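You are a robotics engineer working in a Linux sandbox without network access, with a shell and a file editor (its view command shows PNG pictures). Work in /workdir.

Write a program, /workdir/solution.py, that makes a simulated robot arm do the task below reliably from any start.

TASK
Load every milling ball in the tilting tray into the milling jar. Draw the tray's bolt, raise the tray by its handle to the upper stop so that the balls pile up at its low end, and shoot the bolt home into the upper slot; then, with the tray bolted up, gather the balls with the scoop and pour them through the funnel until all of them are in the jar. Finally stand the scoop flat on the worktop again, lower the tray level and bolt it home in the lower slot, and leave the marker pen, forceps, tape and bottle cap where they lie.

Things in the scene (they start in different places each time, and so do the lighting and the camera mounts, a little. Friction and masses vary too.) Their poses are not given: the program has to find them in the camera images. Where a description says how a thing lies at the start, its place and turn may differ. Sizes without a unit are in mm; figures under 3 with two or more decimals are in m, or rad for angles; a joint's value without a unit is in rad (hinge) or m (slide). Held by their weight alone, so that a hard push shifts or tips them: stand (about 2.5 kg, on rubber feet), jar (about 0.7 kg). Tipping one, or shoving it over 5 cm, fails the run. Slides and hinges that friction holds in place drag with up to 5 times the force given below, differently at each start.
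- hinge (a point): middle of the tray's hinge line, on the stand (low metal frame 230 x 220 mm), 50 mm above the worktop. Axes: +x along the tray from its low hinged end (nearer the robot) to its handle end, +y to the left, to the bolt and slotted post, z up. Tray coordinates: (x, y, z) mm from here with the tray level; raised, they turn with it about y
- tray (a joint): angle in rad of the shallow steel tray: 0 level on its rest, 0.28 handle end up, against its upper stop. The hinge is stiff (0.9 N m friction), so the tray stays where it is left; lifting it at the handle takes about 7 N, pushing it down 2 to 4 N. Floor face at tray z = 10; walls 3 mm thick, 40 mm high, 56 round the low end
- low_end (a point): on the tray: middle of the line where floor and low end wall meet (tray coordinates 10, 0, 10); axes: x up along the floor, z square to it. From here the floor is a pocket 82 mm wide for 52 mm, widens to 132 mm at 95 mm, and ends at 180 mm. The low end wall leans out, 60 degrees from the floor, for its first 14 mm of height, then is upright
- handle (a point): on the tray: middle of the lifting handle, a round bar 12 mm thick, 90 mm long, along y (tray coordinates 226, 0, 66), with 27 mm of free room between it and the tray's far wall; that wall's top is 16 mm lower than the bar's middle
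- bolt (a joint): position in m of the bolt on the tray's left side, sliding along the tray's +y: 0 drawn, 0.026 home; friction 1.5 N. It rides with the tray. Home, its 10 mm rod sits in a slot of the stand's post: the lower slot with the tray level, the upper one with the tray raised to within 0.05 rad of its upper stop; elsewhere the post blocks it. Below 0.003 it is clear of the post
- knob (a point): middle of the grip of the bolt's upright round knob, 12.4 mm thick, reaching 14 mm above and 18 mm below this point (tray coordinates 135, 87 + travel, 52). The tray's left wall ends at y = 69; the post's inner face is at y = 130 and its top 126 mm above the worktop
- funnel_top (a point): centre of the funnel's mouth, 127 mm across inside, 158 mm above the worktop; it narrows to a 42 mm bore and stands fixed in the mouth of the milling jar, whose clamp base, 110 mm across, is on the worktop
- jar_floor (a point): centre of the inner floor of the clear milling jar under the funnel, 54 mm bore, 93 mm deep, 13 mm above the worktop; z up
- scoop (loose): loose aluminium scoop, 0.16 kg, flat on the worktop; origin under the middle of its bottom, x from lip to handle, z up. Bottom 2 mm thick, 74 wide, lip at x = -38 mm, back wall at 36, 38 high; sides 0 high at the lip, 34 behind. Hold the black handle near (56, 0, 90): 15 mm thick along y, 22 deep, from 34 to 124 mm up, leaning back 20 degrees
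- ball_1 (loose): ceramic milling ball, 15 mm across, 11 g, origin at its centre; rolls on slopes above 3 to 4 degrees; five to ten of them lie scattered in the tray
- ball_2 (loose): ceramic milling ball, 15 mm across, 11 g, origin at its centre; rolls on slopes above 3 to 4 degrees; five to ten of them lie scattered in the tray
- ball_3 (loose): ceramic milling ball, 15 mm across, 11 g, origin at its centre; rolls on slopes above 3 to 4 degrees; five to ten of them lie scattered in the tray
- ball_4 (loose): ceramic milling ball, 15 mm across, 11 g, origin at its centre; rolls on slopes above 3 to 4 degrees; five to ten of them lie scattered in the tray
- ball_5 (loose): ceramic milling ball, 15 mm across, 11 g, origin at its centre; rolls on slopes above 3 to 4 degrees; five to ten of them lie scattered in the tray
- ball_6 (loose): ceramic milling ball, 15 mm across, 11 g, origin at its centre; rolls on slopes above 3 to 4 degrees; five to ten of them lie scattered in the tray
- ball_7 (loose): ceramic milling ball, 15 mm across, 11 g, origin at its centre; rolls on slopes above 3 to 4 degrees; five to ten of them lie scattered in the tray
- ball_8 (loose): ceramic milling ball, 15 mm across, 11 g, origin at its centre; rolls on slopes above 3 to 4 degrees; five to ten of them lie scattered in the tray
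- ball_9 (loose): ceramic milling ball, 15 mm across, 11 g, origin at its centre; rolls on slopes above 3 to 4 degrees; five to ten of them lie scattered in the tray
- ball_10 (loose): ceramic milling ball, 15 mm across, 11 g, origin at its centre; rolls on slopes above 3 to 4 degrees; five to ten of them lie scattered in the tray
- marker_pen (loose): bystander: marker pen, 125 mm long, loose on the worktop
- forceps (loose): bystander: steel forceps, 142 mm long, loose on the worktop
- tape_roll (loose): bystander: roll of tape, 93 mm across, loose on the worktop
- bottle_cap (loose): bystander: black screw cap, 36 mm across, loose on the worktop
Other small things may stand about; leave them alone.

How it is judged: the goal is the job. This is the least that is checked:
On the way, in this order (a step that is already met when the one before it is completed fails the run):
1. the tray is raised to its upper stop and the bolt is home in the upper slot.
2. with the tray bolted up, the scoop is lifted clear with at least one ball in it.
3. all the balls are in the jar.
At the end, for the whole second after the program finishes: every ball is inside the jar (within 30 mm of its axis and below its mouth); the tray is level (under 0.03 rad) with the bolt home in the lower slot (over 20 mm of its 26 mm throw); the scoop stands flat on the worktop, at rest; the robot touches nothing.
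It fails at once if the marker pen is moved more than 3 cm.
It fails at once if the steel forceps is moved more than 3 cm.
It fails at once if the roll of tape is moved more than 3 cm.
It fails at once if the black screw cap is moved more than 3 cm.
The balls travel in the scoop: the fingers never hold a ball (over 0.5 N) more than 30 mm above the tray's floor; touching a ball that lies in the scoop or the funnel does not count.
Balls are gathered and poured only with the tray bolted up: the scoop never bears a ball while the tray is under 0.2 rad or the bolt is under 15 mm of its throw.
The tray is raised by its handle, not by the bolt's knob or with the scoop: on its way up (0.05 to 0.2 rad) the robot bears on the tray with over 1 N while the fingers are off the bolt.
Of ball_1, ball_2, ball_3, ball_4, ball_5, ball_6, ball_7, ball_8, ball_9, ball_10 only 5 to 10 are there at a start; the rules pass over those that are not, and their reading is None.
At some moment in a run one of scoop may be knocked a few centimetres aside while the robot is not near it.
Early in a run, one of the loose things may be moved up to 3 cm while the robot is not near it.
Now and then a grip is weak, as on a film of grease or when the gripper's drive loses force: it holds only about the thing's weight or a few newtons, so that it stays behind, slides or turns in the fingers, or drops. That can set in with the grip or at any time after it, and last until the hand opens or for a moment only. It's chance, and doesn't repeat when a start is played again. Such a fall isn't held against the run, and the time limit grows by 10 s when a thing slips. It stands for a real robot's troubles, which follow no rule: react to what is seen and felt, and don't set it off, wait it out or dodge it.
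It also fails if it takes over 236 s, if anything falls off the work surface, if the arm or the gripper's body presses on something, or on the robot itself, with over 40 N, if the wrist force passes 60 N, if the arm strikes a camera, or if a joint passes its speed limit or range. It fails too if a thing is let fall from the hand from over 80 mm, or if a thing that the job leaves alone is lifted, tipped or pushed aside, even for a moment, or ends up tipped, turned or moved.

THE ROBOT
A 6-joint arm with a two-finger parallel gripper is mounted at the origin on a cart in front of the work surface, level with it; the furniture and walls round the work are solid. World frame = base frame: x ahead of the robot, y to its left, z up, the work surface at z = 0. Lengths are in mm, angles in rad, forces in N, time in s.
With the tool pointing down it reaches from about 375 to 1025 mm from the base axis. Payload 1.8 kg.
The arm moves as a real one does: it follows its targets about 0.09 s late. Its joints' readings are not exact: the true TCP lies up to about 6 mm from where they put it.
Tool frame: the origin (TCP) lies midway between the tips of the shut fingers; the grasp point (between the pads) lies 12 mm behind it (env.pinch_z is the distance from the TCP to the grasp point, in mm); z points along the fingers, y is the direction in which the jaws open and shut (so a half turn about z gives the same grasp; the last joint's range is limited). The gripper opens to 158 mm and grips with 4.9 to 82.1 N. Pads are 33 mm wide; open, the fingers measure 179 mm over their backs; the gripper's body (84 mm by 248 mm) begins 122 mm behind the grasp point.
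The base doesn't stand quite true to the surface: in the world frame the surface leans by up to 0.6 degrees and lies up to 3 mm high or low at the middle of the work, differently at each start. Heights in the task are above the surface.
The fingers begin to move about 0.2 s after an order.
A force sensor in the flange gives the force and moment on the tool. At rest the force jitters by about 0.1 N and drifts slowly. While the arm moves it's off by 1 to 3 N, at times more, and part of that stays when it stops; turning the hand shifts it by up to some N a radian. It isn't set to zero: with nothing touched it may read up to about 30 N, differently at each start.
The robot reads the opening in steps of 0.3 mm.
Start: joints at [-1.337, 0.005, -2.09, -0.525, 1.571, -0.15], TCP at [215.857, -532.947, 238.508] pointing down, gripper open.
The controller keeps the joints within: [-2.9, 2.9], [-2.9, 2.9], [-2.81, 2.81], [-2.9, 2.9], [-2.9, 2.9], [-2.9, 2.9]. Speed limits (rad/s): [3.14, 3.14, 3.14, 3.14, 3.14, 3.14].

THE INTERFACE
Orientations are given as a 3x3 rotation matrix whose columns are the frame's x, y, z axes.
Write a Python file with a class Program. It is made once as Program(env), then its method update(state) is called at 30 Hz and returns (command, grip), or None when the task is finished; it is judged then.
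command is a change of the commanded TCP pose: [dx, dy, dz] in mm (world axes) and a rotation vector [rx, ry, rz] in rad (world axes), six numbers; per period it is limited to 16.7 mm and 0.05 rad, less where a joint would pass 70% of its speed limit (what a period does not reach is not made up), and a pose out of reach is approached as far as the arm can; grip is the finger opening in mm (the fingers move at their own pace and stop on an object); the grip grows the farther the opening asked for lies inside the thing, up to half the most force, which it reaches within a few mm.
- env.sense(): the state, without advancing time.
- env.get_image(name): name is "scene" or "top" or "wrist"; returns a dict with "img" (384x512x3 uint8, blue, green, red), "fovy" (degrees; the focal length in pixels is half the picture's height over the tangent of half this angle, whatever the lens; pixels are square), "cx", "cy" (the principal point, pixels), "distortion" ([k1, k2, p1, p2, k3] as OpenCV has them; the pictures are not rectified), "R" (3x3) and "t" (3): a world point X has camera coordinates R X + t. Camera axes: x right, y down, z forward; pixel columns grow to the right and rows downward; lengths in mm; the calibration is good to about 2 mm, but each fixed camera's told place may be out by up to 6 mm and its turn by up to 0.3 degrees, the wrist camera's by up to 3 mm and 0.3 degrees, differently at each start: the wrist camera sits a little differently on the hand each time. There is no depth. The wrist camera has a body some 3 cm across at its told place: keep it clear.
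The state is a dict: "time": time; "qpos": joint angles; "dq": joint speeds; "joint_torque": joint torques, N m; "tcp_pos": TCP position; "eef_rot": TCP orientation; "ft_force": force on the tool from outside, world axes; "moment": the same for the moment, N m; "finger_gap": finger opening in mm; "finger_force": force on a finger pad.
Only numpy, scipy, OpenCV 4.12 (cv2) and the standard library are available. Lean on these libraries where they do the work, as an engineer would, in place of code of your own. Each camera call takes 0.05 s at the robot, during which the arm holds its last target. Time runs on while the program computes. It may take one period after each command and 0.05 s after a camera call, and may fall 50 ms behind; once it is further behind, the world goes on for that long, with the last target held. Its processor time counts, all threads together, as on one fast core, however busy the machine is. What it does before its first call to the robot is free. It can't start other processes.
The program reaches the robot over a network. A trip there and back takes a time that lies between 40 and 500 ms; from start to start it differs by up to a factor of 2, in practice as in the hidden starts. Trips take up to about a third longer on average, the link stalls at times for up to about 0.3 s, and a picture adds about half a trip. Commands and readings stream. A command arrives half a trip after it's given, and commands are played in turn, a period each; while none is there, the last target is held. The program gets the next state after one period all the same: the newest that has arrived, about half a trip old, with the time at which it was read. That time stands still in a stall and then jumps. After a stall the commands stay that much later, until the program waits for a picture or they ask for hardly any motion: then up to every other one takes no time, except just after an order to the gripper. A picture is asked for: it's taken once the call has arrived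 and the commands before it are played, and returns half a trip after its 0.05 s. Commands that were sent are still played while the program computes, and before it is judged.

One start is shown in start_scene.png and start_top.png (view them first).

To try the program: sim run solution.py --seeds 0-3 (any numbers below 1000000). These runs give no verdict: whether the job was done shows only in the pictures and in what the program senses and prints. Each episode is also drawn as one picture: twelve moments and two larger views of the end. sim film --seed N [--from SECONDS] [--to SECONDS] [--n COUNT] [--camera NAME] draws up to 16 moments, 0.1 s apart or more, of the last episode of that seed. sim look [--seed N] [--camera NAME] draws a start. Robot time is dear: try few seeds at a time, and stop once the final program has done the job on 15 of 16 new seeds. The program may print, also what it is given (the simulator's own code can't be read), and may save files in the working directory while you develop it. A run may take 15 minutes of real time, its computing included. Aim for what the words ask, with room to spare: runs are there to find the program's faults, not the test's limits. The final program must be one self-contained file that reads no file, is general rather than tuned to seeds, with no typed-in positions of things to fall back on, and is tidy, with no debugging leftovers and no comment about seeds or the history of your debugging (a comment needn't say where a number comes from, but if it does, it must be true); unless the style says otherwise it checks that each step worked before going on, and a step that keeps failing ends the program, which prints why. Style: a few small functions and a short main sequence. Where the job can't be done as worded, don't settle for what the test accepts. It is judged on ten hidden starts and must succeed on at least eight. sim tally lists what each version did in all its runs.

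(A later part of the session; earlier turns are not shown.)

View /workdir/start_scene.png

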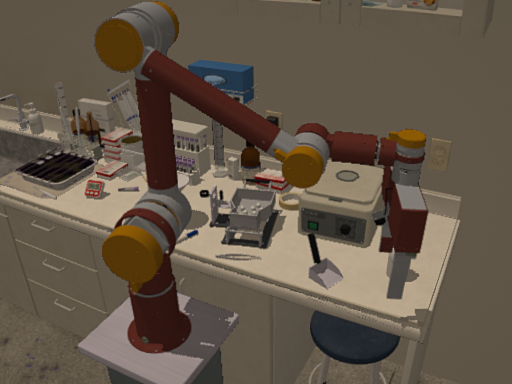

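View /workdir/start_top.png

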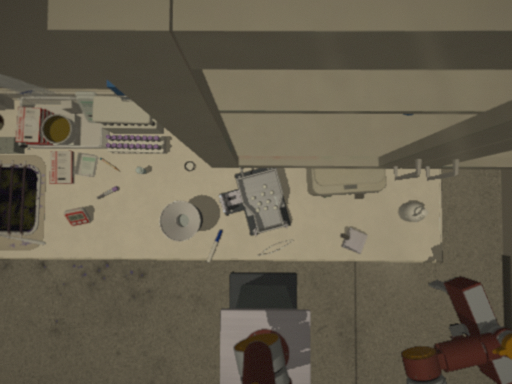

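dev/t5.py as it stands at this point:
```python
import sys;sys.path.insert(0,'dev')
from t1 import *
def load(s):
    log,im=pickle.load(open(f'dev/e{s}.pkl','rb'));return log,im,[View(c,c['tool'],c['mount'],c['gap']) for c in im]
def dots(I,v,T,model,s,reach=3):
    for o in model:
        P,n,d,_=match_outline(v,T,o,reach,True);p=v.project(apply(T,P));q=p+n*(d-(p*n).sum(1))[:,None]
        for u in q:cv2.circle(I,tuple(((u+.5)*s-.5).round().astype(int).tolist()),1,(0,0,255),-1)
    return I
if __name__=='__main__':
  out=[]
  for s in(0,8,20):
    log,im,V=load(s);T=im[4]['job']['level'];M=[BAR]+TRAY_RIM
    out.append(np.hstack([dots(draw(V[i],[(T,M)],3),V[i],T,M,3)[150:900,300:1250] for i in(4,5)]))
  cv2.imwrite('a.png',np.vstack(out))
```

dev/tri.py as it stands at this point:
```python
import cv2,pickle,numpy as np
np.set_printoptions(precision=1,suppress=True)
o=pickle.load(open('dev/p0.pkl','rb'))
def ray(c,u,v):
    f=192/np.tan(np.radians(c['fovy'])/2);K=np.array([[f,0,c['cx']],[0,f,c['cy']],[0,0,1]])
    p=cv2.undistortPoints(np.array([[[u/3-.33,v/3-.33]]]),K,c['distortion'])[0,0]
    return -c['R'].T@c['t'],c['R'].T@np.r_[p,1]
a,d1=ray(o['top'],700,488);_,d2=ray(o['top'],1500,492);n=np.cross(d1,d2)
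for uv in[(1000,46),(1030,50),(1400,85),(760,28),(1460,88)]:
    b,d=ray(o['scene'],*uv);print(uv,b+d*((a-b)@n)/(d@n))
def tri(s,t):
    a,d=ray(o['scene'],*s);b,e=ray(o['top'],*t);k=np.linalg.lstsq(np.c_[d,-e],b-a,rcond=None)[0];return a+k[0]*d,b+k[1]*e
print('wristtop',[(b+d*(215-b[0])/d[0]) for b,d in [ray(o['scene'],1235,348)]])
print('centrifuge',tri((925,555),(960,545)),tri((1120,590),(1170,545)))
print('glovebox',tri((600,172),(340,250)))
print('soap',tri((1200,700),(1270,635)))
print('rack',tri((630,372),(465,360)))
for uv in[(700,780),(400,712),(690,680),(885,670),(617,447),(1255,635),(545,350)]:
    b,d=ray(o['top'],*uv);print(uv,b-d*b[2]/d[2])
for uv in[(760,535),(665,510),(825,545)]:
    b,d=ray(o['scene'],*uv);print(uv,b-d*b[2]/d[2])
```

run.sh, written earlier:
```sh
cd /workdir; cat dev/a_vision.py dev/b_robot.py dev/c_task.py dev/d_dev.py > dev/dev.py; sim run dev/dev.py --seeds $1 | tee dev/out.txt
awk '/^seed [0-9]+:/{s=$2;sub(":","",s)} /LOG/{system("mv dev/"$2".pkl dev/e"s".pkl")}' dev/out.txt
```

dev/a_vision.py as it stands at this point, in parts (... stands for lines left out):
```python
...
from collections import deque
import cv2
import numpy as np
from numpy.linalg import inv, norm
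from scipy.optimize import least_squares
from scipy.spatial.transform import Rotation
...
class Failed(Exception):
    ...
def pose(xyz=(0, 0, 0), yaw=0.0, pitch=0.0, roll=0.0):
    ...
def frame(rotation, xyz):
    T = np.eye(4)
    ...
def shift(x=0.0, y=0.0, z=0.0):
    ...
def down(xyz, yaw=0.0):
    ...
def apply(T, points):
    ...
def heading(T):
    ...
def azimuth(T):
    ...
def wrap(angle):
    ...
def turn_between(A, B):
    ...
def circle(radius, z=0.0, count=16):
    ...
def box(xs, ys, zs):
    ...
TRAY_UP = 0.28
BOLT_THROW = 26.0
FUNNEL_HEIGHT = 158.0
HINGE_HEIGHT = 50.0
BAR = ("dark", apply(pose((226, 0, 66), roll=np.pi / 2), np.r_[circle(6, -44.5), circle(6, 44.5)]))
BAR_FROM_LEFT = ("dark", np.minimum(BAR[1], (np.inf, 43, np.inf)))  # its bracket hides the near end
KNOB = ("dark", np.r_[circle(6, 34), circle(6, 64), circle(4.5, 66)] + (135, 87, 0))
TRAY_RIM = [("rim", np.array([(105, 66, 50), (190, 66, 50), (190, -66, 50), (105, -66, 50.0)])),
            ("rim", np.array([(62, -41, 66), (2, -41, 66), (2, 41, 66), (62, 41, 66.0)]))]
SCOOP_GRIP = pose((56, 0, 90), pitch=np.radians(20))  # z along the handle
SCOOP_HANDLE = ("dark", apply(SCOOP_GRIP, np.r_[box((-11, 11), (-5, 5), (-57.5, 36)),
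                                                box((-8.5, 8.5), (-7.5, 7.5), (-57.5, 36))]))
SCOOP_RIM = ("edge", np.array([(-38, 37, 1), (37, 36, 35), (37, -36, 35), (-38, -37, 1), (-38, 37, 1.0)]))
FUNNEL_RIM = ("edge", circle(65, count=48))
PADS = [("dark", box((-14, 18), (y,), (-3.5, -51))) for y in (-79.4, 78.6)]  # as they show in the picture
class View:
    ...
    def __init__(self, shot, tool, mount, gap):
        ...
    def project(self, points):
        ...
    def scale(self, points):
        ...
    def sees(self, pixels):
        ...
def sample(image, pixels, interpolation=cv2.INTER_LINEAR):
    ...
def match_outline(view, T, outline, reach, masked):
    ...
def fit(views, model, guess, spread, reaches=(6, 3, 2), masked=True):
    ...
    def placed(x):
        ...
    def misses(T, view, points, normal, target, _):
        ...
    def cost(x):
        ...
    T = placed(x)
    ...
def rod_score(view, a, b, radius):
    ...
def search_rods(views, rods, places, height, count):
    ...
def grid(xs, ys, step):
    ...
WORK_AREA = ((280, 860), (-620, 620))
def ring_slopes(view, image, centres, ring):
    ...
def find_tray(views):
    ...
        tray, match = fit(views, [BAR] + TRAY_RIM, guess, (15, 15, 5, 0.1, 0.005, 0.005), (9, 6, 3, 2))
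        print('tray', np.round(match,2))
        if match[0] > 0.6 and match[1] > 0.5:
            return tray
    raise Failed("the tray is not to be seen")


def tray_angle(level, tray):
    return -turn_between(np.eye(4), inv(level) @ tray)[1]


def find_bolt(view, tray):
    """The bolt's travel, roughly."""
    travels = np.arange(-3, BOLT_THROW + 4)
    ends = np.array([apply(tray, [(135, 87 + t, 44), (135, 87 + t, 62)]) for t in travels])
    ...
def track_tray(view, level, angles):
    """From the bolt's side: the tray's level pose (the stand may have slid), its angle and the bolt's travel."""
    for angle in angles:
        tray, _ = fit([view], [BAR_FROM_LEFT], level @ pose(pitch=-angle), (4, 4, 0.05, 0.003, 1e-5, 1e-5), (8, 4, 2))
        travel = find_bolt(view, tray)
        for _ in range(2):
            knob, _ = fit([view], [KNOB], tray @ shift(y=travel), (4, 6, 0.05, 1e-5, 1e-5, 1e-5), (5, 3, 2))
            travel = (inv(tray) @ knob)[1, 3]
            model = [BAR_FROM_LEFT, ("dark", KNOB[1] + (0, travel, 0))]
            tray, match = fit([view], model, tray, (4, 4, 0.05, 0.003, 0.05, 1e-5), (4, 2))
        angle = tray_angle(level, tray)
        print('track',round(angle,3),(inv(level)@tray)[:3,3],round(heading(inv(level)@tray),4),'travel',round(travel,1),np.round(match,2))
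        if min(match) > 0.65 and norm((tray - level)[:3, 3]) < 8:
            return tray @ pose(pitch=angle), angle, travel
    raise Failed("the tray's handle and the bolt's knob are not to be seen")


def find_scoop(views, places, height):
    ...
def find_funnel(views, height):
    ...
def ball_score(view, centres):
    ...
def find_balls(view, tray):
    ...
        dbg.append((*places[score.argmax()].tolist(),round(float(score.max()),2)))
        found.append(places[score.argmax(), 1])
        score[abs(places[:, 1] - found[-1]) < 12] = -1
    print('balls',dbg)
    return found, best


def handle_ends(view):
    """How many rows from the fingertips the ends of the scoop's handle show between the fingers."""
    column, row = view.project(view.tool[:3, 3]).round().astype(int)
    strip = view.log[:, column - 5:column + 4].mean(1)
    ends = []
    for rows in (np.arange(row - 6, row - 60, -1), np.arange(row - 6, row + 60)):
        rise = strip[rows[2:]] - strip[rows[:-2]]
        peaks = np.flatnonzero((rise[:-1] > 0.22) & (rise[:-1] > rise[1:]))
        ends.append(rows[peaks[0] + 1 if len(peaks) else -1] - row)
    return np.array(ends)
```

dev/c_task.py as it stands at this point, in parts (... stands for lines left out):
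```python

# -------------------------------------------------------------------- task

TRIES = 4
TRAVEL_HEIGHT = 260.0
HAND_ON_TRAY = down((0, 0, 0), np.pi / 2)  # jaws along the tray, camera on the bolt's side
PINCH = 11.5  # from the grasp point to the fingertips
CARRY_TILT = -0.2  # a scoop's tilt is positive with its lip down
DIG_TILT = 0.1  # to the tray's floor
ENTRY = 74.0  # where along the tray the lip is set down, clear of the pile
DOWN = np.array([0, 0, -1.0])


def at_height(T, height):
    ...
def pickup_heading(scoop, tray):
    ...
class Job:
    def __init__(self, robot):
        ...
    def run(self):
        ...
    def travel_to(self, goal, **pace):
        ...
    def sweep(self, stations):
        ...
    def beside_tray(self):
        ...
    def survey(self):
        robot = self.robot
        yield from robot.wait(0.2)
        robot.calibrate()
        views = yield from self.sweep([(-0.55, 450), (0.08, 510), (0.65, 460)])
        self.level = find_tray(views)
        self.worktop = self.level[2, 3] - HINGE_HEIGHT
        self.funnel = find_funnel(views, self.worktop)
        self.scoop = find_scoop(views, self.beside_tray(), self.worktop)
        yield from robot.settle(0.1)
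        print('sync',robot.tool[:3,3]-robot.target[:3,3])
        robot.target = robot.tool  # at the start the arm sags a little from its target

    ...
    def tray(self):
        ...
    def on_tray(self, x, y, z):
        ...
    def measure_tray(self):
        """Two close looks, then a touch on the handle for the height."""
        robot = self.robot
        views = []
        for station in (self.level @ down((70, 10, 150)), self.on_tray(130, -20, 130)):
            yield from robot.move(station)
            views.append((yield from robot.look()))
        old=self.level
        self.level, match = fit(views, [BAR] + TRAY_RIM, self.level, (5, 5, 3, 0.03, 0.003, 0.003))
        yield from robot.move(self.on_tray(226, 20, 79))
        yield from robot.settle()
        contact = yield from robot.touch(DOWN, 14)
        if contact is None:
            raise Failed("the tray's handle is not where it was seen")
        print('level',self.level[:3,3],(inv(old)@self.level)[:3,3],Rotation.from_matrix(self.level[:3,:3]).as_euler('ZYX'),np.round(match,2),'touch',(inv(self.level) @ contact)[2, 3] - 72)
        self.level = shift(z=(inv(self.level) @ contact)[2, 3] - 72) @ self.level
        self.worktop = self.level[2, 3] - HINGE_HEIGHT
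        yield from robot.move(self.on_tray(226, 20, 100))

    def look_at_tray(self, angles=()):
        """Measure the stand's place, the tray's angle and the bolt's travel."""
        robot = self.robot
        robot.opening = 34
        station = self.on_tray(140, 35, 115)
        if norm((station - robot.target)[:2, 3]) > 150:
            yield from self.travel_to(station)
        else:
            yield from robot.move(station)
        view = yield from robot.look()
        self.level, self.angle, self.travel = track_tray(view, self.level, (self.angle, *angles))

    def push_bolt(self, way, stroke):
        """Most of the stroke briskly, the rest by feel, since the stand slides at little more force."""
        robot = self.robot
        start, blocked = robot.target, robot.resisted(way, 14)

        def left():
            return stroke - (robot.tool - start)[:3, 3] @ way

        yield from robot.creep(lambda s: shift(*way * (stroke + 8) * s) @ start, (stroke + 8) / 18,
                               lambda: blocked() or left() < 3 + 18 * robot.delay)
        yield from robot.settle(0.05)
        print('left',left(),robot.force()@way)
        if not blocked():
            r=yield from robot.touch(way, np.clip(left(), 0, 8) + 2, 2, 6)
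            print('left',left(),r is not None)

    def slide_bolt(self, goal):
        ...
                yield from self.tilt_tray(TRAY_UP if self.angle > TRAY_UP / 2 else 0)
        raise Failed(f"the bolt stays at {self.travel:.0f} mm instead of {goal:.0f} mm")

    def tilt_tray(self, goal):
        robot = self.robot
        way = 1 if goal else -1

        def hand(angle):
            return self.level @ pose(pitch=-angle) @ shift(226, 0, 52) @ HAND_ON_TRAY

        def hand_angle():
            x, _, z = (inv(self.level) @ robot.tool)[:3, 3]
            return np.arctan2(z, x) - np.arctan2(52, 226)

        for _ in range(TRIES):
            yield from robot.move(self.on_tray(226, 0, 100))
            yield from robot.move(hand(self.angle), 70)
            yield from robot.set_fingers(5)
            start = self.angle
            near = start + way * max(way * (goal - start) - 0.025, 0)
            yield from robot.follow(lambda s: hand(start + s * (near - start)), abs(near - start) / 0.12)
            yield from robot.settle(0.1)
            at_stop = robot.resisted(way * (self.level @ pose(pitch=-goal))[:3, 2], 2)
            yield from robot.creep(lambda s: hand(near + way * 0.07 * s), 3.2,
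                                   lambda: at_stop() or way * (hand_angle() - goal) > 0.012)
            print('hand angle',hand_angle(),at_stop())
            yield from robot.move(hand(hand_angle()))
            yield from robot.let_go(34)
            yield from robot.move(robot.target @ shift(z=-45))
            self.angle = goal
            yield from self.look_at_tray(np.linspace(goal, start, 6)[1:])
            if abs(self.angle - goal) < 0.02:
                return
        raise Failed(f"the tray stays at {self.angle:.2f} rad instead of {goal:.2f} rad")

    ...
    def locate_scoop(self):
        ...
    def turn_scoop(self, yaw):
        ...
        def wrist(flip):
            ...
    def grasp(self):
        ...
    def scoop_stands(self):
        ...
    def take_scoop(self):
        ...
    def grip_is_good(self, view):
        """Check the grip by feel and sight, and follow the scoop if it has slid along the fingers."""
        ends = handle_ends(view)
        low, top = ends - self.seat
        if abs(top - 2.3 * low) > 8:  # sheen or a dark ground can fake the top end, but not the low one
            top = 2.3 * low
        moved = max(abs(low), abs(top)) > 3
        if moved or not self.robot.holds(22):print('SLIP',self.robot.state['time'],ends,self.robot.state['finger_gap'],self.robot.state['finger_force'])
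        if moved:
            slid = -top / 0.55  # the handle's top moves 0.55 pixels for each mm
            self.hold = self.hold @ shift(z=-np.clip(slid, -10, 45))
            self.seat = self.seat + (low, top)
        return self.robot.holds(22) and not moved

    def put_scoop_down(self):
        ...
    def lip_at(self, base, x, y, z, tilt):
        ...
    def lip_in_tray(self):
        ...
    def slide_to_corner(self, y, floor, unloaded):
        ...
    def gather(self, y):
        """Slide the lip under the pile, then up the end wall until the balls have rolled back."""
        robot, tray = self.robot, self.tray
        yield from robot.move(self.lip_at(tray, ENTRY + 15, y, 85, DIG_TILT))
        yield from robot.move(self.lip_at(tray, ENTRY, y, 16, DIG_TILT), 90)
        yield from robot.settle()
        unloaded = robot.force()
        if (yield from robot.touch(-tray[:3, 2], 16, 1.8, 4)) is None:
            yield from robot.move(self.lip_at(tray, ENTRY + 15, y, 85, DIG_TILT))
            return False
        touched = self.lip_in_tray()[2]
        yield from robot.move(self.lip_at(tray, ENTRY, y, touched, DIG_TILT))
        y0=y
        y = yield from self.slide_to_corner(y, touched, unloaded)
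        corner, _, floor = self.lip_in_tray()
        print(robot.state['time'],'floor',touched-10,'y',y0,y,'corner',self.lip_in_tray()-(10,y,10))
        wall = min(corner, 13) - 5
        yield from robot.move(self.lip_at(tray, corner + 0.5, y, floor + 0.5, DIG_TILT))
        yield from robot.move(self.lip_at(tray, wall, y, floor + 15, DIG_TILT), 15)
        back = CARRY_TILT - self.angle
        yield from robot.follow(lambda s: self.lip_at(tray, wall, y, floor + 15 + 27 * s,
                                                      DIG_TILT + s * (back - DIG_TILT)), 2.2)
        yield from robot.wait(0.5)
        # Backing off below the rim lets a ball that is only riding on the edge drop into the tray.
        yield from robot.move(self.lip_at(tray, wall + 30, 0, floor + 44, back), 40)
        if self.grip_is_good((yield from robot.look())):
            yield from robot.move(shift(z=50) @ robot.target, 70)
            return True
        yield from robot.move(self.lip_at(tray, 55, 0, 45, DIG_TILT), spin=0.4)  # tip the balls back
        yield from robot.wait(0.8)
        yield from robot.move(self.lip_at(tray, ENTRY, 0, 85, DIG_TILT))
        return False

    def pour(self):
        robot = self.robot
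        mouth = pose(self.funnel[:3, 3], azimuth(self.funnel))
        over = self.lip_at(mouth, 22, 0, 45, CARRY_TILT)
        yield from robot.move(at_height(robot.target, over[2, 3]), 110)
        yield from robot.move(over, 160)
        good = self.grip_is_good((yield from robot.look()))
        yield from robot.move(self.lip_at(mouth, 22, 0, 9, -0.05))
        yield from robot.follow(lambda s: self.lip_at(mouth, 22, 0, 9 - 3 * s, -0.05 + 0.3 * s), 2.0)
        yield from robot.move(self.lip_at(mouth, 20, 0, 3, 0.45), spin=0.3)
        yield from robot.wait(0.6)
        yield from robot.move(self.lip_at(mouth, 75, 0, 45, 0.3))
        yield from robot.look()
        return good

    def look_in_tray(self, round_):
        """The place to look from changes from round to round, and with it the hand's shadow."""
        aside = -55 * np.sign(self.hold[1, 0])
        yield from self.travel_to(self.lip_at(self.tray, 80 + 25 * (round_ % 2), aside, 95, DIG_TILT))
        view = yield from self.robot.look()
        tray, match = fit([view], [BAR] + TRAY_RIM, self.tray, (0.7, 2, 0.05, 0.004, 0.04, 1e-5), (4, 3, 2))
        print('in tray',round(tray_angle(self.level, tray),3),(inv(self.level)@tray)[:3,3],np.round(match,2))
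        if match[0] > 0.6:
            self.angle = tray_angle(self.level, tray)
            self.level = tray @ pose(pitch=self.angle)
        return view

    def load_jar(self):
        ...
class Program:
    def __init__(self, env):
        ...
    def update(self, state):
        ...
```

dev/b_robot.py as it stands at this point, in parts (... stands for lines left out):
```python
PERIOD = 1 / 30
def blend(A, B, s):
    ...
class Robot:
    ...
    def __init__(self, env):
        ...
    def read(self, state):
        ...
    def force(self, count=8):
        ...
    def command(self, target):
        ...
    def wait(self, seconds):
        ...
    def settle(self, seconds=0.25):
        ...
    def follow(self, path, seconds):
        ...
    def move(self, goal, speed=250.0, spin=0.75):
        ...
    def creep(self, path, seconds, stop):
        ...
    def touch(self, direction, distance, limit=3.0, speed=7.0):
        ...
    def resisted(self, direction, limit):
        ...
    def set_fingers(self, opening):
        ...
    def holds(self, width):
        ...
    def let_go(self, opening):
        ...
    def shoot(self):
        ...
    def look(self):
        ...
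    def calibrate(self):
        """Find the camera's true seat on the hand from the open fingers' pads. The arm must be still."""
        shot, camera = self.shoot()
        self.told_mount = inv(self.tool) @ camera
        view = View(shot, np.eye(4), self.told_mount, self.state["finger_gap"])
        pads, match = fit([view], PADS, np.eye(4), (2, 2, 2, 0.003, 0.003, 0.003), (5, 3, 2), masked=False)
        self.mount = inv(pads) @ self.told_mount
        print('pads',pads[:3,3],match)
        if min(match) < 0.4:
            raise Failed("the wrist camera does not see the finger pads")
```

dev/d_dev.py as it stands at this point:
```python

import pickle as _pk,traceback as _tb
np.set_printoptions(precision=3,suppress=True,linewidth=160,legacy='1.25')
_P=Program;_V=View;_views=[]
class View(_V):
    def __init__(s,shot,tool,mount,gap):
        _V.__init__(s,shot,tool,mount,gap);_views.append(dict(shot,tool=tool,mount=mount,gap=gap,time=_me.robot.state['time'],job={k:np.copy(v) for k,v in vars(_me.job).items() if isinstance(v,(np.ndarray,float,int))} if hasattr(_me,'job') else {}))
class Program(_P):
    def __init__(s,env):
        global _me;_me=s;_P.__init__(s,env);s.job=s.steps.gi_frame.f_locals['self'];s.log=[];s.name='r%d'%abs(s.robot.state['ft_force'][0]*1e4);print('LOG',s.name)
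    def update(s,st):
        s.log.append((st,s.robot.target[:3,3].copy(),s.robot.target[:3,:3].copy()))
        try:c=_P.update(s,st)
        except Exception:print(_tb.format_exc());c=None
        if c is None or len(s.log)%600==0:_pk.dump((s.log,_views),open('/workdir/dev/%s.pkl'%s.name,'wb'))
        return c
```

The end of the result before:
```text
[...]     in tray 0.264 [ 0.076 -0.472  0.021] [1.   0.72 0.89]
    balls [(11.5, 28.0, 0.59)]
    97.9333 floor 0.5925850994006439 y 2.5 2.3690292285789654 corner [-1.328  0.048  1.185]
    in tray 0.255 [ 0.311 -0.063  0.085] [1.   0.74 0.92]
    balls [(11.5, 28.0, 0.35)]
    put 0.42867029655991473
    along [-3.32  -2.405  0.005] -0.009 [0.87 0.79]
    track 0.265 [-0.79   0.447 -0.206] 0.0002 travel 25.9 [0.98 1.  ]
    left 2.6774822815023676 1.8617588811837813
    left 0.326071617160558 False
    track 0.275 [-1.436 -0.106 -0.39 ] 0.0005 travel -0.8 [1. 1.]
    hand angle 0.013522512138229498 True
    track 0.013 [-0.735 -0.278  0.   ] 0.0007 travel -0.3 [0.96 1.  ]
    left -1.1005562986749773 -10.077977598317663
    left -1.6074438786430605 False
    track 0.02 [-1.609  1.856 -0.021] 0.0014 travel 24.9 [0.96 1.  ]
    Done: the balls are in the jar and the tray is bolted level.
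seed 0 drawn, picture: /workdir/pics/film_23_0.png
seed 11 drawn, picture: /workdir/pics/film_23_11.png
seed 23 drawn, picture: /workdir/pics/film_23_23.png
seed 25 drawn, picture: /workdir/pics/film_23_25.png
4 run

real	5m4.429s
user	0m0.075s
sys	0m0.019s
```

```bash
cd /workdir; sim film --seed 23 --from 76 --to 79.3 --n 4 --camera scene; sim film --seed 23 --from 76 --to 79.3 --n 4 --camera top; python3 - <<'E'
import sys;sys.path.insert(0,'dev')
from t5 import *
log,im,V=load(23)
for l in log[-200::20]:print(l[0]['time'],l[0]['tcp_pos'],l[0]['tcp_pos']-305*l[0]['eef_rot'][:,2])
E
cat >> dev/tri.py <<'E'
print('----')
for s,t in(((600,172),(340,250)),((617,170),(340,152)),((768,185),(440,152)),((752,203),(505,250))):print(tri(s,t))
E
python3 dev/tri.py | tail -4
```

```text
picture: /workdir/pics/part_0_23.png
picture: /workdir/pics/part_1_23.png
57.625 [394.206 -99.093 109.317] [422.609   0.809 396.088]
58.3 [ 389.33  -107.278   86.743] [419.503  -7.375 373.333]
59.1833 [ 387.169 -107.158   86.832] [418.706  -7.524 373.369]
60.0917 [ 386.67  -106.508  113.501] [418.853  -7.543 400.198]
60.7417 [ 388.527 -107.144  269.668] [417.719  -7.19  556.342]
61.425 [413.465 -82.616 276.834] [449.382   5.355 566.655]
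62.0833 [512.395  19.851 274.285] [547.294  59.277 574.705]
62.7417 [603.297 111.22  272.79 ] [606.76  119.835 577.649]
63.6667 [622.681 132.969 275.733] [614.902 136.599 580.612]
64.325 [610.02   81.755 270.706] [599.407  86.149 575.49 ]
(array([838.5, 376.6, 468.7]), array([820. , 405.3, 473. ]))
(array([917.4, 404. , 450.3]), array([910.7, 414.4, 451.3]))
(array([977.1, 213.3, 432.8]), array([915.1, 332.6, 441. ]))
(array([879.9, 183.8, 436.6]), array([830.3, 276. , 441.3]))
```

```bash
cd /workdir; python3 -c "
import cv2,numpy as np
a,b=[cv2.imread(f'pics/part_{i}_23.png') for i in(0,1)];print(a.shape);cv2.imwrite('a.png',np.vstack([a,b]))"
```

View /workdir/a.png

```text
(900, 1200, 3)
```

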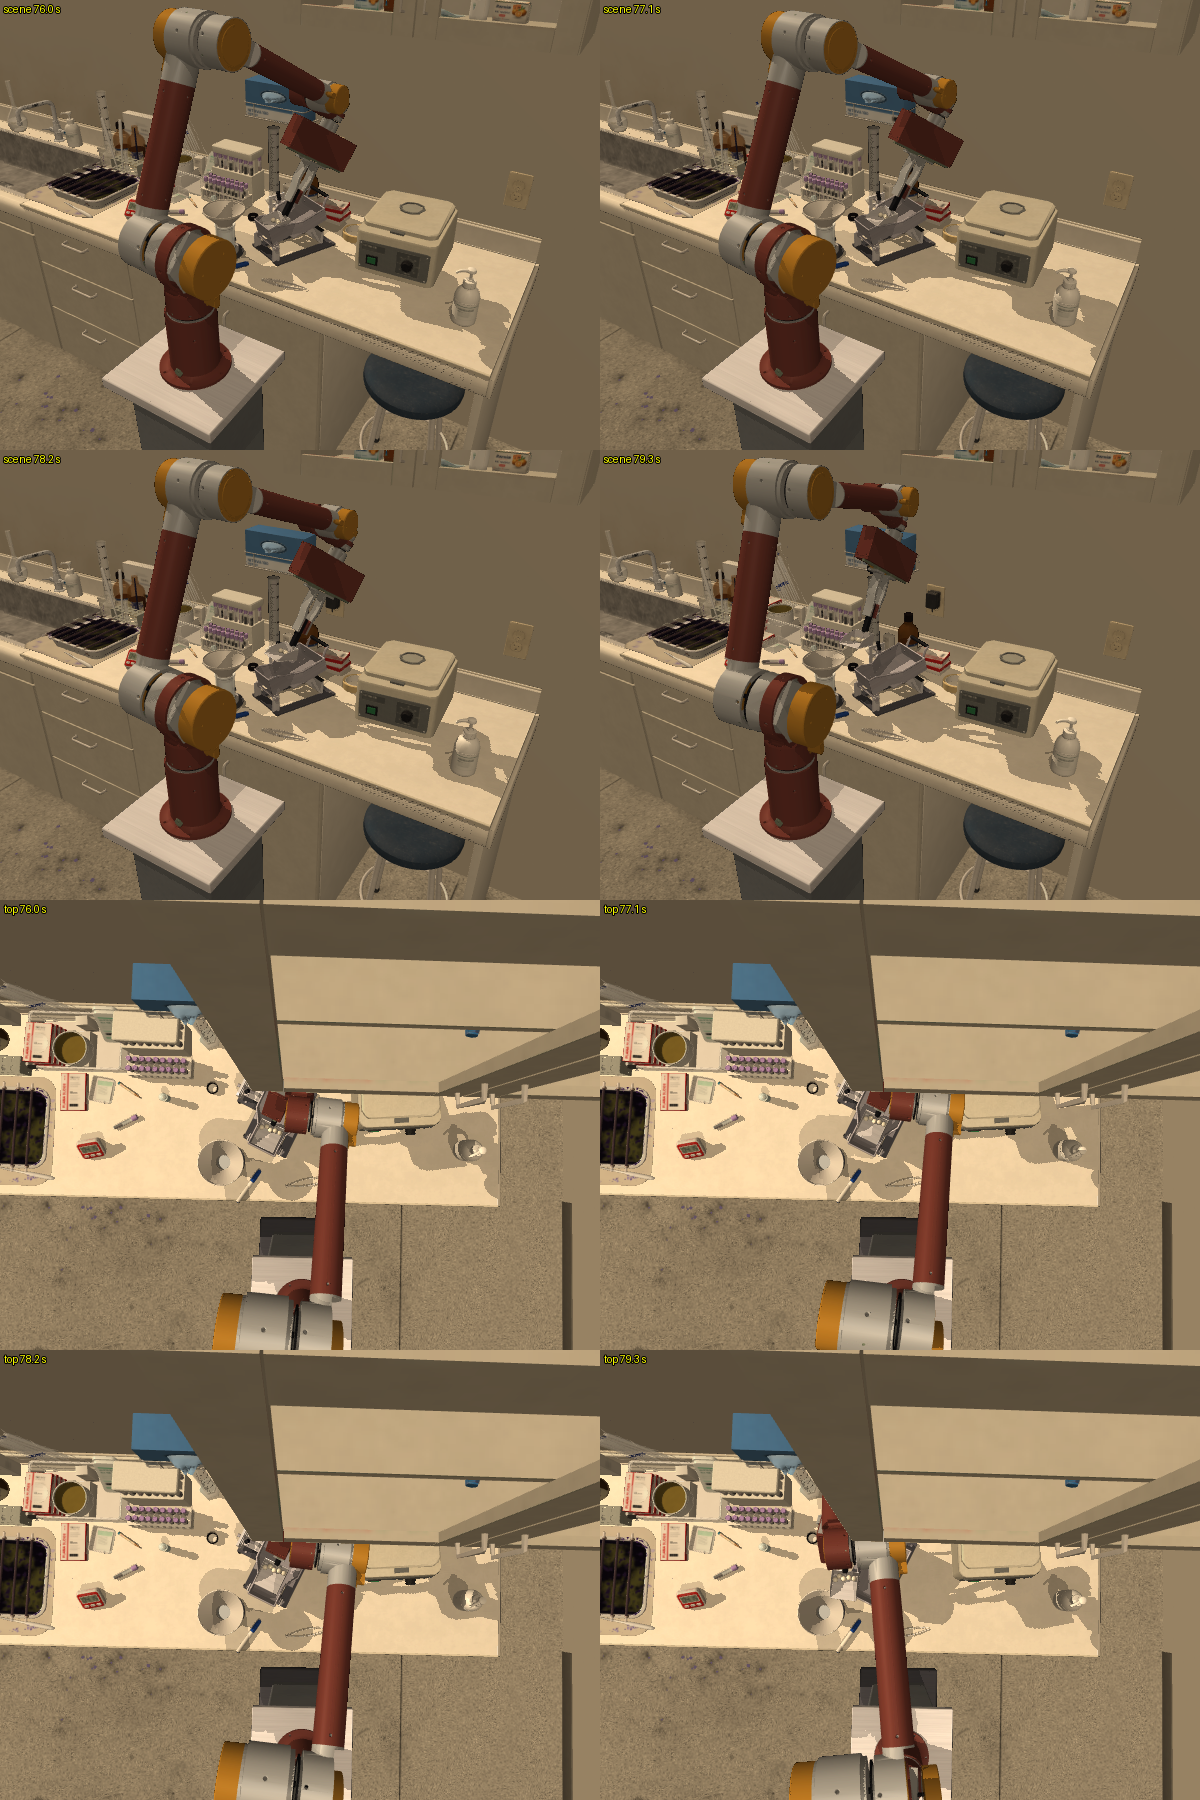

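```bash
cd /workdir; python3 - <<'E'
s=open('dev/a_vision.py').read()
s=s.replace('''def tray_angle(level, tray):
    return -turn_between(np.eye(4), inv(level) @ tray)[1]
''','''def split_tray(level, tray):
    """A measured tray pose as the level pose (the stand only slides on the worktop) and the angle."""
    angle = -turn_between(np.eye(4), inv(level) @ tray)[1]
    return shift(z=level[2, 3] - tray[2, 3]) @ tray @ pose(pitch=angle), angle
''')
s=s.replace("        angle = tray_angle(level, tray)\n","").replace("print('track',round(angle,3),(inv(level)@tray)[:3,3],round(heading(inv(level)@tray),4),","print('track',round(split_tray(level,tray)[1],3),(inv(level)@tray)[:2,3],").replace("return tray @ pose(pitch=angle), angle, travel","return *split_tray(level, tray), travel")
a=s.index('def handle_ends')
s=s[:a]+'''def handle_ends(view, last=(-20, 30)):
    """Picture rows, counted from the fingertips, of the low and top ends of the gripped scoop's handle."""
    column, row = view.project(view.tool[:3, 3]).round().astype(int)
    strip = view.log[:, column - 5:column + 4].mean(1)
    rise = np.gradient(strip)
    rows = np.arange(row - 6, row - 60, -1)
    edges = rows[(rise[rows] < -0.11) & (rise[rows] < rise[rows - 1])]
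    low = (edges[0] if len(edges) else rows[-1]) - row
    # The top end is sought only near where the low end puts it: sheen on the handle can fake it.
    top = np.clip(round(last[1] + 2.3 * (low - last[0])), -20, 50)
    near = rise[row + top - 7:row + top + 8]
    return np.array([low, top - 7 + near.argmax() if near.max() > 0.11 else top])
'''
open('dev/a_vision.py','w').write(s)

s=open('dev/c_task.py').read()
s=s.replace("""            self.angle = tray_angle(self.level, tray)
            self.level = tray @ pose(pitch=self.angle)
""","""            self.level, self.angle = split_tray(self.level, tray)
""").replace("round(tray_angle(self.level, tray),3),(inv(self.level)@tray)[:3,3]","round(split_tray(self.level, tray)[1],3),(inv(self.level)@tray)[:2,3]")
s=s.replace("ends = handle_ends(view)","ends = handle_ends(view, self.seat)").replace("""        if abs(top - 2.3 * low) > 8:  # sheen or a dark ground can fake the top end, but not the low one
            top = 2.3 * low
""","").replace("self.seat = self.seat + (low, top)","self.seat = ends")
s=s.replace("CARRY_TILT = -0.2","CARRY_TILT = -0.16")
s=s.replace("""        def hand(angle):
            return self.level @ pose(pitch=-angle) @ shift(226, 0, 52) @ HAND_ON_TRAY
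""","""        def hand(angle):  # leaning a little towards the robot, away from the things at the back
            return self.level @ pose(pitch=-angle) @ pose((226, 0, 66), pitch=-0.12) @ shift(z=-14) @ HAND_ON_TRAY
""").replace("""            x, _, z = (inv(self.level) @ robot.tool)[:3, 3]
            return np.arctan2(z, x) - np.arctan2(52, 226)""","""            x, _, z = apply(inv(self.level) @ robot.tool, (0, 0, -14))
            return np.arctan2(z, x) - np.arctan2(66, 226)""").replace("yield from robot.move(self.on_tray(226, 0, 100))\n            yield from robot.move(hand","yield from robot.move(hand(self.angle) @ shift(z=-45))\n            yield from robot.move(hand")
s=s.replace("self.lip_at(tray, wall + 30, 0, floor + 44, back), 40)","self.lip_at(tray, wall + 20, 0, floor + 44, back), 40)").replace("yield from robot.move(shift(z=50) @ robot.target, 70)","yield from robot.move(self.lip_at(tray, wall + 12, 0, 108, back), 70)")
a=s.index('    def pour');b=s.index('        good = self.grip_is_good((yield from robot.look()))\n        yield from robot.move(self.lip_at(mouth')
s=s[:a]+'''    def pour(self):
        robot = self.robot
        # The hand leans far back, so it draws in towards the robot and then leans along the bench.
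        mouth = pose(self.funnel[:3, 3], 1.2 * np.sign(heading(self.scoop)))
        over = self.lip_at(mouth, 22, 0, 38, CARRY_TILT)
        start = robot.target
        back, up = max(start[0, 3] - 500, 0), over[2, 3] - start[2, 3]
        yield from robot.follow(lambda s: shift(-back * s ** 2, 0, up * s * (2 - s)) @ start, 0.7 + back / 150)
        yield from robot.move(over, 170, 0.6)
'''+s[b:]
s=s.replace("        yield from robot.look()\n        return good","        return good").replace("self.lip_at(mouth, 75, 0, 45, 0.3))","self.lip_at(mouth, 30, 0, 35, 0.35))")
s=s.replace("""        print('left',left(),robot.force()@way)
""","").replace("""            r=yield from robot.touch(way, np.clip(left(), 0, 8) + 2, 2, 6)
            print('left',left(),r is not None)
""","""            yield from robot.touch(way, np.clip(left(), 0, 8) + 1.5, 2, 6)
""").replace("""        print('sync',robot.tool[:3,3]-robot.target[:3,3])
""","")
open('dev/c_task.py','w').write(s)
s=open('dev/b_robot.py').read()
s=s.replace("        print('pads',pads[:3,3],match)\n","")
open('dev/b_robot.py','w').write(s)
s=open('dev/d_dev.py').read()
s=s.replace("s.log=[];","s.steps=_more(s,s.steps);s.log=[];").replace("len(s.log)%600","len(s.log)%150")
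s+='''
def _more(s,steps):
    try:yield from steps
    except Failed as e:print('STOPPED',e)
    r=s.robot;print('END',r.state['time'])
    if r.state['finger_force']>1:return
    r.opening=0;F=s.job.funnel;a=azimuth(F)
    yield from s.job.travel_to(pose(yaw=a)@down((max(norm(F[:2,3])-77,372),-10*0,230)));yield from r.look()
'''
open('dev/d_dev.py','w').write(s)
E
cat > dev/ver.py <<'E'
import sys;sys.path.insert(0,'dev')
from t5 import *
out=[]
for s in eval(sys.argv[1]):
    log,im,V=load(s);j=im[-1]['job'];G=lambda I:(255*(I.clip(0,255)/255)**.7).astype('uint8')
    def crop(v,p,w):
        u=v.project(p);return G(cv2.resize(cv2.getRectSubPix(v.colour,(w,w),tuple(map(float,u))),(240,240),interpolation=cv2.INTER_CUBIC))
    I=np.hstack([crop(V[5],apply(im[6]['job']['level'],(110,0,10)),180),crop(V[-1],apply(j['funnel'],(0,0,-120)),64),crop(V[-2],apply(j['level'],(90,40,10)),260)]);cv2.putText(I,str(s),(3,18),0,.7,(0,255,0),2);out.append(I)
out+=[out[0]*0]*(len(out)%2);cv2.imwrite('a.png',np.vstack([np.hstack(out[i:i+2]) for i in range(0,len(out),2)]))
E
time sh dev/run.sh 23,16,28,22,10,3,4,5 > /dev/null; cut -c1-170 dev/out.txt | grep -v -e drawn -e '^    tray' -e LOG; python3 dev/ver.py 23,16,28,22,10,3,4,5
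```

View /workdir/a.png

```text
seed 23: ran (128.79 s, 1.95 s of it while the program computed)
  peaks (forces smoothed over 0.04 s; joint_speed as a share of its limit): {'wrist_N': 16.08, 'joint_speed': 0.48}
  printed:
    funnel [448.237 246.905 160.923] 0.9405445845600312 0.30871950314882096 [0.9312714776632303]
    scoop 0.78 [ 426.088 -156.756    6.503] 3.01
    level [507.888 127.816  57.988] [-0.115 -0.306  1.783] [-0.424 -0.005  0.   ] [0.99 1.   0.82] touch -1.084357618751767
    track 0.004 [ 0.49  -1.218] travel 24.3 [1.   0.95]
    track 0.006 [-0.473 -0.361] travel -0.3 [0.98 1.  ]
    hand angle 0.2906575008594728 True
    track 0.274 [-2.207 -3.836] travel 1.0 [1. 1.]
    track 0.265 [-1.062  1.335] travel 26.4 [1. 1.]
    scoop 0.82 [ 368.606 -156.774    6.687] 3.09
    along [ 1.494 -3.821 -0.007] -0.034 [0.89 0.49]
    58.8167 seat [-19  30] 21.84
    in tray 0.279 [0.024 1.779] [0.98 0.89 0.63]
    balls [(12.5, -15.0, 1.0), (13.5, 0.0, 1.0), (13.5, 15.0, 1.0), (13.5, 34.0, 1.0), (12.5, -30.0, 1.0)]
    71.9917 floor 0.29706193501980316 y 0.0 0.0 corner [-0.333 -0.155  1.61 ]
    in tray 0.262 [0.157 0.287] [0.99 0.82 0.7 ]
    balls [(15.5, 35.0, 0.32)]
    put 0.7021772792047756
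    along [-2.1   -1.62  -0.005] -0.025 [0.78 0.76]
    track 0.251 [-0.454 -0.638] travel 25.5 [1. 1.]
    track 0.253 [-0.606 -0.713] travel 0.5 [1. 1.]
    hand angle -4.3433337558074214e-05 True
    track 0.004 [0.87  0.338] travel -0.1 [1. 1.]
    track 0.004 [-0.008 -0.073] travel 26.3 [1. 1.]
    Done: the balls are in the jar and the tray is bolted level.
    END 125.075
seed 16: ran (114.98 s, 2.64 s of it while the program computed)
  peaks (forces smoothed over 0.04 s; joint_speed as a share of its limit): {'wrist_N': 12.04, 'joint_speed': 0.52}
  printed:
    funnel [392.095 357.221 160.103] 0.882380371320999 0.42968635588592885 [0.9630996309963099]
    scoop 0.54 [764.267 367.018   6.58 ] 2.55
    level [482.565  86.34   58.905] [-0.617 -0.152  2.317] [-0.366 -0.002 -0.001] [0.92 0.99 0.76] touch -1.6220905427422565
    track 0.015 [-0.085  1.136] travel 24.5 [0.96 0.95]
    track 0.015 [-0.197 -0.283] travel -0.9 [0.96 1.  ]
    hand angle 0.29216749920478363 False
    track 0.281 [-1.302 -2.514] travel 0.4 [1. 1.]
    track 0.271 [-0.177  0.223] travel 26.4 [1.   0.95]
    scoop 0.84 [ 406.153 -199.454    6.538] -2.46
    scoop 0.79 [ 406.203 -199.757    6.968] -2.46
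    along [ 1.155 -1.517  0.   ] 0.013 [0.2  0.77]
    scoop 0.82 [ 410.688 -199.992    6.662] 1.54
    along [ 0.87  -0.132  0.004] 0.013 [0.3  0.81]
    scoop 0.8 [ 412.156 -200.543    6.917] 1.55
    along [ 0.604 -2.712  0.004] 0.015 [0.36 0.64]
    scoop 0.8 [ 413.329 -201.209    6.956] 1.55
    along [ 0.09  -3.776  0.004] 0.015 [0.36 0.63]
    STOPPED the scoop cannot be picked up
    END 110.1917
seed 28: ran (130.36 s, 2.6 s of it while the program computed)
  peaks (forces smoothed over 0.04 s; joint_speed as a share of its limit): {'wrist_N': 20.68, 'joint_speed': 0.54}
  printed:
    funnel [502.649 259.916 160.109] 1.1066870125080515 0.41346680955358567 [0.9010238907849829]
    scoop 0.78 [ 435.911 -210.977    4.542] 0.86
    level [483.306  75.84   57.282] [-1.249 -1.201  2.381] [-0.578 -0.003  0.001] [0.99 0.99 0.86] touch 0.5953965826537626
    track 0.005 [-0.868  0.002] travel 25.4 [1. 1.]
    track 0.002 [-0.483 -0.374] travel -0.4 [1. 1.]
    hand angle 0.28240178019618084 True
    track 0.279 [-0.551 -0.514] travel -0.3 [1. 1.]
    track 0.274 [-0.05  0.26] travel 25.6 [1. 1.]
    scoop 0.7 [ 379.206 -193.435    7.606] 1.08
    along [ 2.172 -2.047 -0.001] 0.014 [0.8  0.74]
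    59.5 seat [-18  29] 21.84
    in tray 0.255 [ 0.023 -1.769] [1.   0.89 0.85]
    balls [(15.5, -33.0, 1.0), (14.5, -20.0, 1.0), (14.5, -3.0, 1.0), (14.5, 18.0, 1.0), (14.5, 32.0, 0.94)]
    72.0 floor 3.8603447213958315 y 0.0 0.0 corner [-0.505 -0.094  4.4  ]
    in tray 0.245 [ 0.1   -0.338] [1.   0.8  0.89]
    balls [(11.5, 23.0, 0.17), (11.5, -32.0, 0.14)]
    put 0.4030700085309462
    along [-2.731 -1.997  0.   ] 0.022 [0.93 0.7 ]
    track 0.254 [0.024 0.674] travel 26.7 [1. 1.]
    track 0.26 [-1.262 -1.299] travel 0.0 [1. 1.]
    hand angle 0.002529236960534753 True
    track 0.005 [0.52  0.548] travel -0.2 [0.98 1.  ]
    track 0.009 [-0.088  0.315] travel 25.2 [0.98 1.  ]
    Done: the balls are in the jar and the tray is bolted level.
    END 126.7417
seed 22: ran (129.17 s, 2.36 s of it while the program computed)
  peaks (forces smoothed over 0.04 s; joint_speed as a share of its limit): {'wrist_N': 19.42, 'joint_speed': 0.52}
  printed:
    funnel [ 450.885 -130.337  155.725] 1.2376719706912742 0.38269624137643776 [0.8594771241830066]
    scoop 0.77 [501.397 302.288  -0.064] 0.54
    level [434.469  49.957  53.129] [-1.423 -0.558  2.686] [-0.046 -0.001  0.001] [0.99 1.   0.87] touch -0.5202100426884328
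    track 0.005 [-0.121 -0.099] travel 24.6 [0.98 1.  ]
    track 0.002 [ 0.09 -0.27] travel -0.1 [0.98 1.  ]
    hand angle 0.28375631514369465 True
    track 0.282 [-0.353  0.178] travel 0.0 [1.   0.95]
    track 0.291 [-1.277  1.632] travel 25.1 [1. 1.]
    scoop 0.71 [505.4   299.827   2.694] 0.62
    along [-3.509  0.645  0.002] 0.032 [0.68 0.73]
    58.525 seat [-21  27] 21.84
    in tray 0.284 [-0.127 -0.291] [0.98 0.89 0.92]
    balls [(12.5, -34.0, 1.0), (11.5, -6.0, 1.0), (11.5, 18.0, 1.0), (16.5, -20.0, 0.98)]
    72.125 floor -0.6818907370376444 y 0.0 0.0 corner [-0.861 -0.129  0.525]
    in tray 0.273 [-0.049 -0.209] [1.   0.81 0.94]
    balls [(16.5, 26.0, 0.3), (16.5, -34.0, 0.28)]
    put -0.31370824491455096
    along [-4.675  0.439  0.005] 0.032 [0.67 0.82]
    track 0.276 [0.046 0.207] travel 25.1 [1. 1.]
    track 0.276 [-0.789 -0.326] travel -0.4 [0.98 1.  ]
    hand angle 0.005877472414681617 True
    track 0.005 [-0.157 -0.482] travel -0.2 [0.98 1.  ]
    track 0.009 [-0.639  0.977] travel 25.6 [1. 1.]
    Done: the balls are in the jar and the tray is bolted level.
    END 124.3917
seed 10: stopped at 74.44 s: the force at the wrist passed 60 N (74.44 s, 2.06 s of it while the program computed)
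  peaks (forces smoothed over 0.04 s; joint_speed as a share of its limit): {'wrist_N': 61.32, 'joint_speed': 0.49}
  printed:
    funnel [497.14  305.256 161.278] 0.9304375644653973 0.43414257157276814 [0.9212328767123288]
    scoop 0.74 [ 451.092 -222.199    4.312] 0.08
    level [442.147 -55.208  56.497] [-1.425 -0.676  2.117] [0.073 0.    0.001] [0.96 0.95 0.69] touch -1.3420843258927277
    track 0.001 [ 0.11  -1.071] travel 26.1 [0.85 1.  ]
    track 0.002 [0.054 0.458] travel 0.0 [0.91 1.  ]
    hand angle 0.29218732700313726 False
    track 0.29 [-2.681  3.676] travel -0.5 [0.98 1.  ]
    track 0.293 [-0.973  1.323] travel 25.0 [1. 1.]
    scoop 0.77 [ 479.581 -170.106    5.1  ] 0.33
    along [-2.367 -0.984  0.001] -0.033 [0.58 0.91]
    scoop 0.85 [ 482.022 -171.101    4.855] 1.96
    along [-4.409 -1.265  0.001] -0.028 [0.64 0.93]
seed 3: ran (125.3 s, 2.42 s of it while the program computed)
  peaks (forces smoothed over 0.04 s; joint_speed as a share of its limit): {'wrist_N': 17.83, 'joint_speed': 0.57}
  printed:
    funnel [496.157 299.52  156.53 ] 1.3956013656309945 0.3793462157048979 [0.8873720136518771]
    scoop 0.75 [ 399.205 -222.258   -0.587] 0.5
    level [421.751 -14.356  51.353] [-0.894 -1.006  1.637] [ 0.299 -0.004  0.   ] [0.98 0.97 0.68] touch 0.5116633067276837
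    track 0.003 [-0.377 -0.442] travel 25.8 [0.98 0.85]
    track 0.003 [-0.923  0.694] travel -0.6 [1.  0.9]
    hand angle 0.29238853491056566 False
    track 0.29 [-1.601  3.029] travel -1.3 [0.98 0.95]
    track 0.301 [-0.729  0.715] travel 24.1 [0.98 1.  ]
    scoop 0.68 [ 353.09  -227.973    1.883] 0.61
    along [ 0.388 -1.663 -0.004] 0.014 [0.84 0.49]
    58.3333 seat [-20  28] 21.84
    in tray 0.254 [ 0.224 -1.992] [0.94 0.74 0.56]
    balls [(15.5, -35.0, 1.0), (15.5, -16.0, 1.0), (15.5, -2.0, 1.0), (15.5, 32.0, 0.91), (14.5, 15.0, 0.89)]
    69.5583 floor 4.17997781735744 y 0.0 -0.003717585318955241 corner [ 0.653 -0.071  4.322]
    in tray 0.257 [ 0.011 -0.307] [1.   0.63 0.32]
    balls [(11.5, 28.0, 0.34)]
    put 0.6748126651429658
    along [-0.791 -1.355 -0.004] 0.016 [0.8 0.6]
    track 0.279 [-0.101  0.311] travel 25.5 [0.98 0.95]
    track 0.286 [-1.178  0.146] travel -1.3 [1. 1.]
    hand angle 0.01246556305285168 True
    track 0.011 [0.589 0.535] travel -1.6 [1.   0.86]
    track 0.018 [-0.078  0.248] travel 24.0 [1. 1.]
    Done: the balls are in the jar and the tray is bolted level.
    END 121.0667
seed 4: ran (140.77 s, 3.32 s of it while the program computed)
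  peaks (forces smoothed over 0.04 s; joint_speed as a share of its limit): {'wrist_N': 15.73, 'joint_speed': 0.49}
  printed:
    funnel [448.597 305.151 160.177] 1.1368788679478283 0.33364919731203685 [0.9214285714285714]
    scoop 0.7 [ 489.87  -177.399    5.242] -1.58
    level [476.638 118.907  56.966] [ 0.365 -0.909  1.36 ] [-0.359  0.    -0.   ] [0.98 0.99 0.86] touch 0.02485002103165357
    track 0.0 [ 0.124 -0.213] travel 22.9 [0.96 1.  ]
    track 0.001 [-0.227 -0.217] travel -0.6 [0.96 1.  ]
    hand angle 0.2864557886170748 True
    track 0.27 [-2.255 -3.724] travel 0.4 [1. 1.]
    track 0.268 [-1.109  0.998] travel 26.3 [0.98 1.  ]
    scoop 0.83 [ 488.707 -179.191    6.434] -1.57
    along [ 0.618 -0.669  0.   ] -0.032 [0.64 0.57]
    62.6333 seat [-20  27] 21.84
    in tray 0.266 [-0.169  1.431] [0.94 0.89 0.9 ]
    balls [(13.5, -34.0, 1.0), (13.5, 2.0, 1.0), (13.5, -17.0, 1.0), (12.5, 35.0, 0.99), (12.5, 20.0, 0.97)]
    77.4333 floor 0.22806899388847413 y 0.0 0.0 corner [-0.969 -0.243  0.396]
    in tray 0.259 [0.028 0.267] [0.99 0.82 0.94]
    balls [(11.5, 35.0, 0.13)]
    put 0.6698121663863077
    along [-4.314  0.2    0.004] -0.042 [0.49 0.65]
    scoop 0.79 [ 492.695 -180.261    6.93 ] 2.09
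    track 0.264 [-0.204 -0.605] travel 26.0 [1. 1.]
    track 0.266 [-0.84 -0.36] travel -0.0 [1.   0.95]
    hand angle -0.0007953698949521582 True
    track 0.002 [0.546 0.701] travel -1.0 [0.92 1.  ]
    track 0.003 [-0.03   0.058] travel 24.9 [0.94 1.  ]
    Done: the balls are in the jar and the tray is bolted level.
    END 137.1167
seed 5: ran (62.48 s, 2.73 s of it while the program computed)
  peaks (forces smoothed over 0.04 s; joint_speed as a share of its limit): {'wrist_N': 12.45, 'joint_speed': 0.45}
  printed:
    funnel [ 394.404 -245.359  154.605] 0.7873154172263667 0.37457147524521084 [0.915]
    scoop 0.42 [ 559.684 -360.035    1.843] 1.58
    level [460.256 102.159  54.349] [-0.916 -0.417  2.641] [-0.352  0.     0.003] [0.99 1.   0.84] touch -0.4177413724580674
    track 0.004 [-0.288 -0.186] travel 22.5 [0.98 1.  ]
    track 0.004 [-0.031  0.155] travel -0.2 [1. 1.]
    hand angle 0.28856888768390915 True
    track 0.272 [-1.675 -3.644] travel 1.2 [1. 1.]
    track 0.262 [-0.247 -0.236] travel 27.6 [1. 1.]
    scoop 0.36 [ 570.008 -139.744    3.85 ] -1.79
    scoop 0.36 [ 580.817 -348.22     3.889] 1.93
    STOPPED the scoop is not to be seen standing on the worktop
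    END 57.45
8 run

real	9m32.558s
user	0m0.077s
sys	0m0.030s
```

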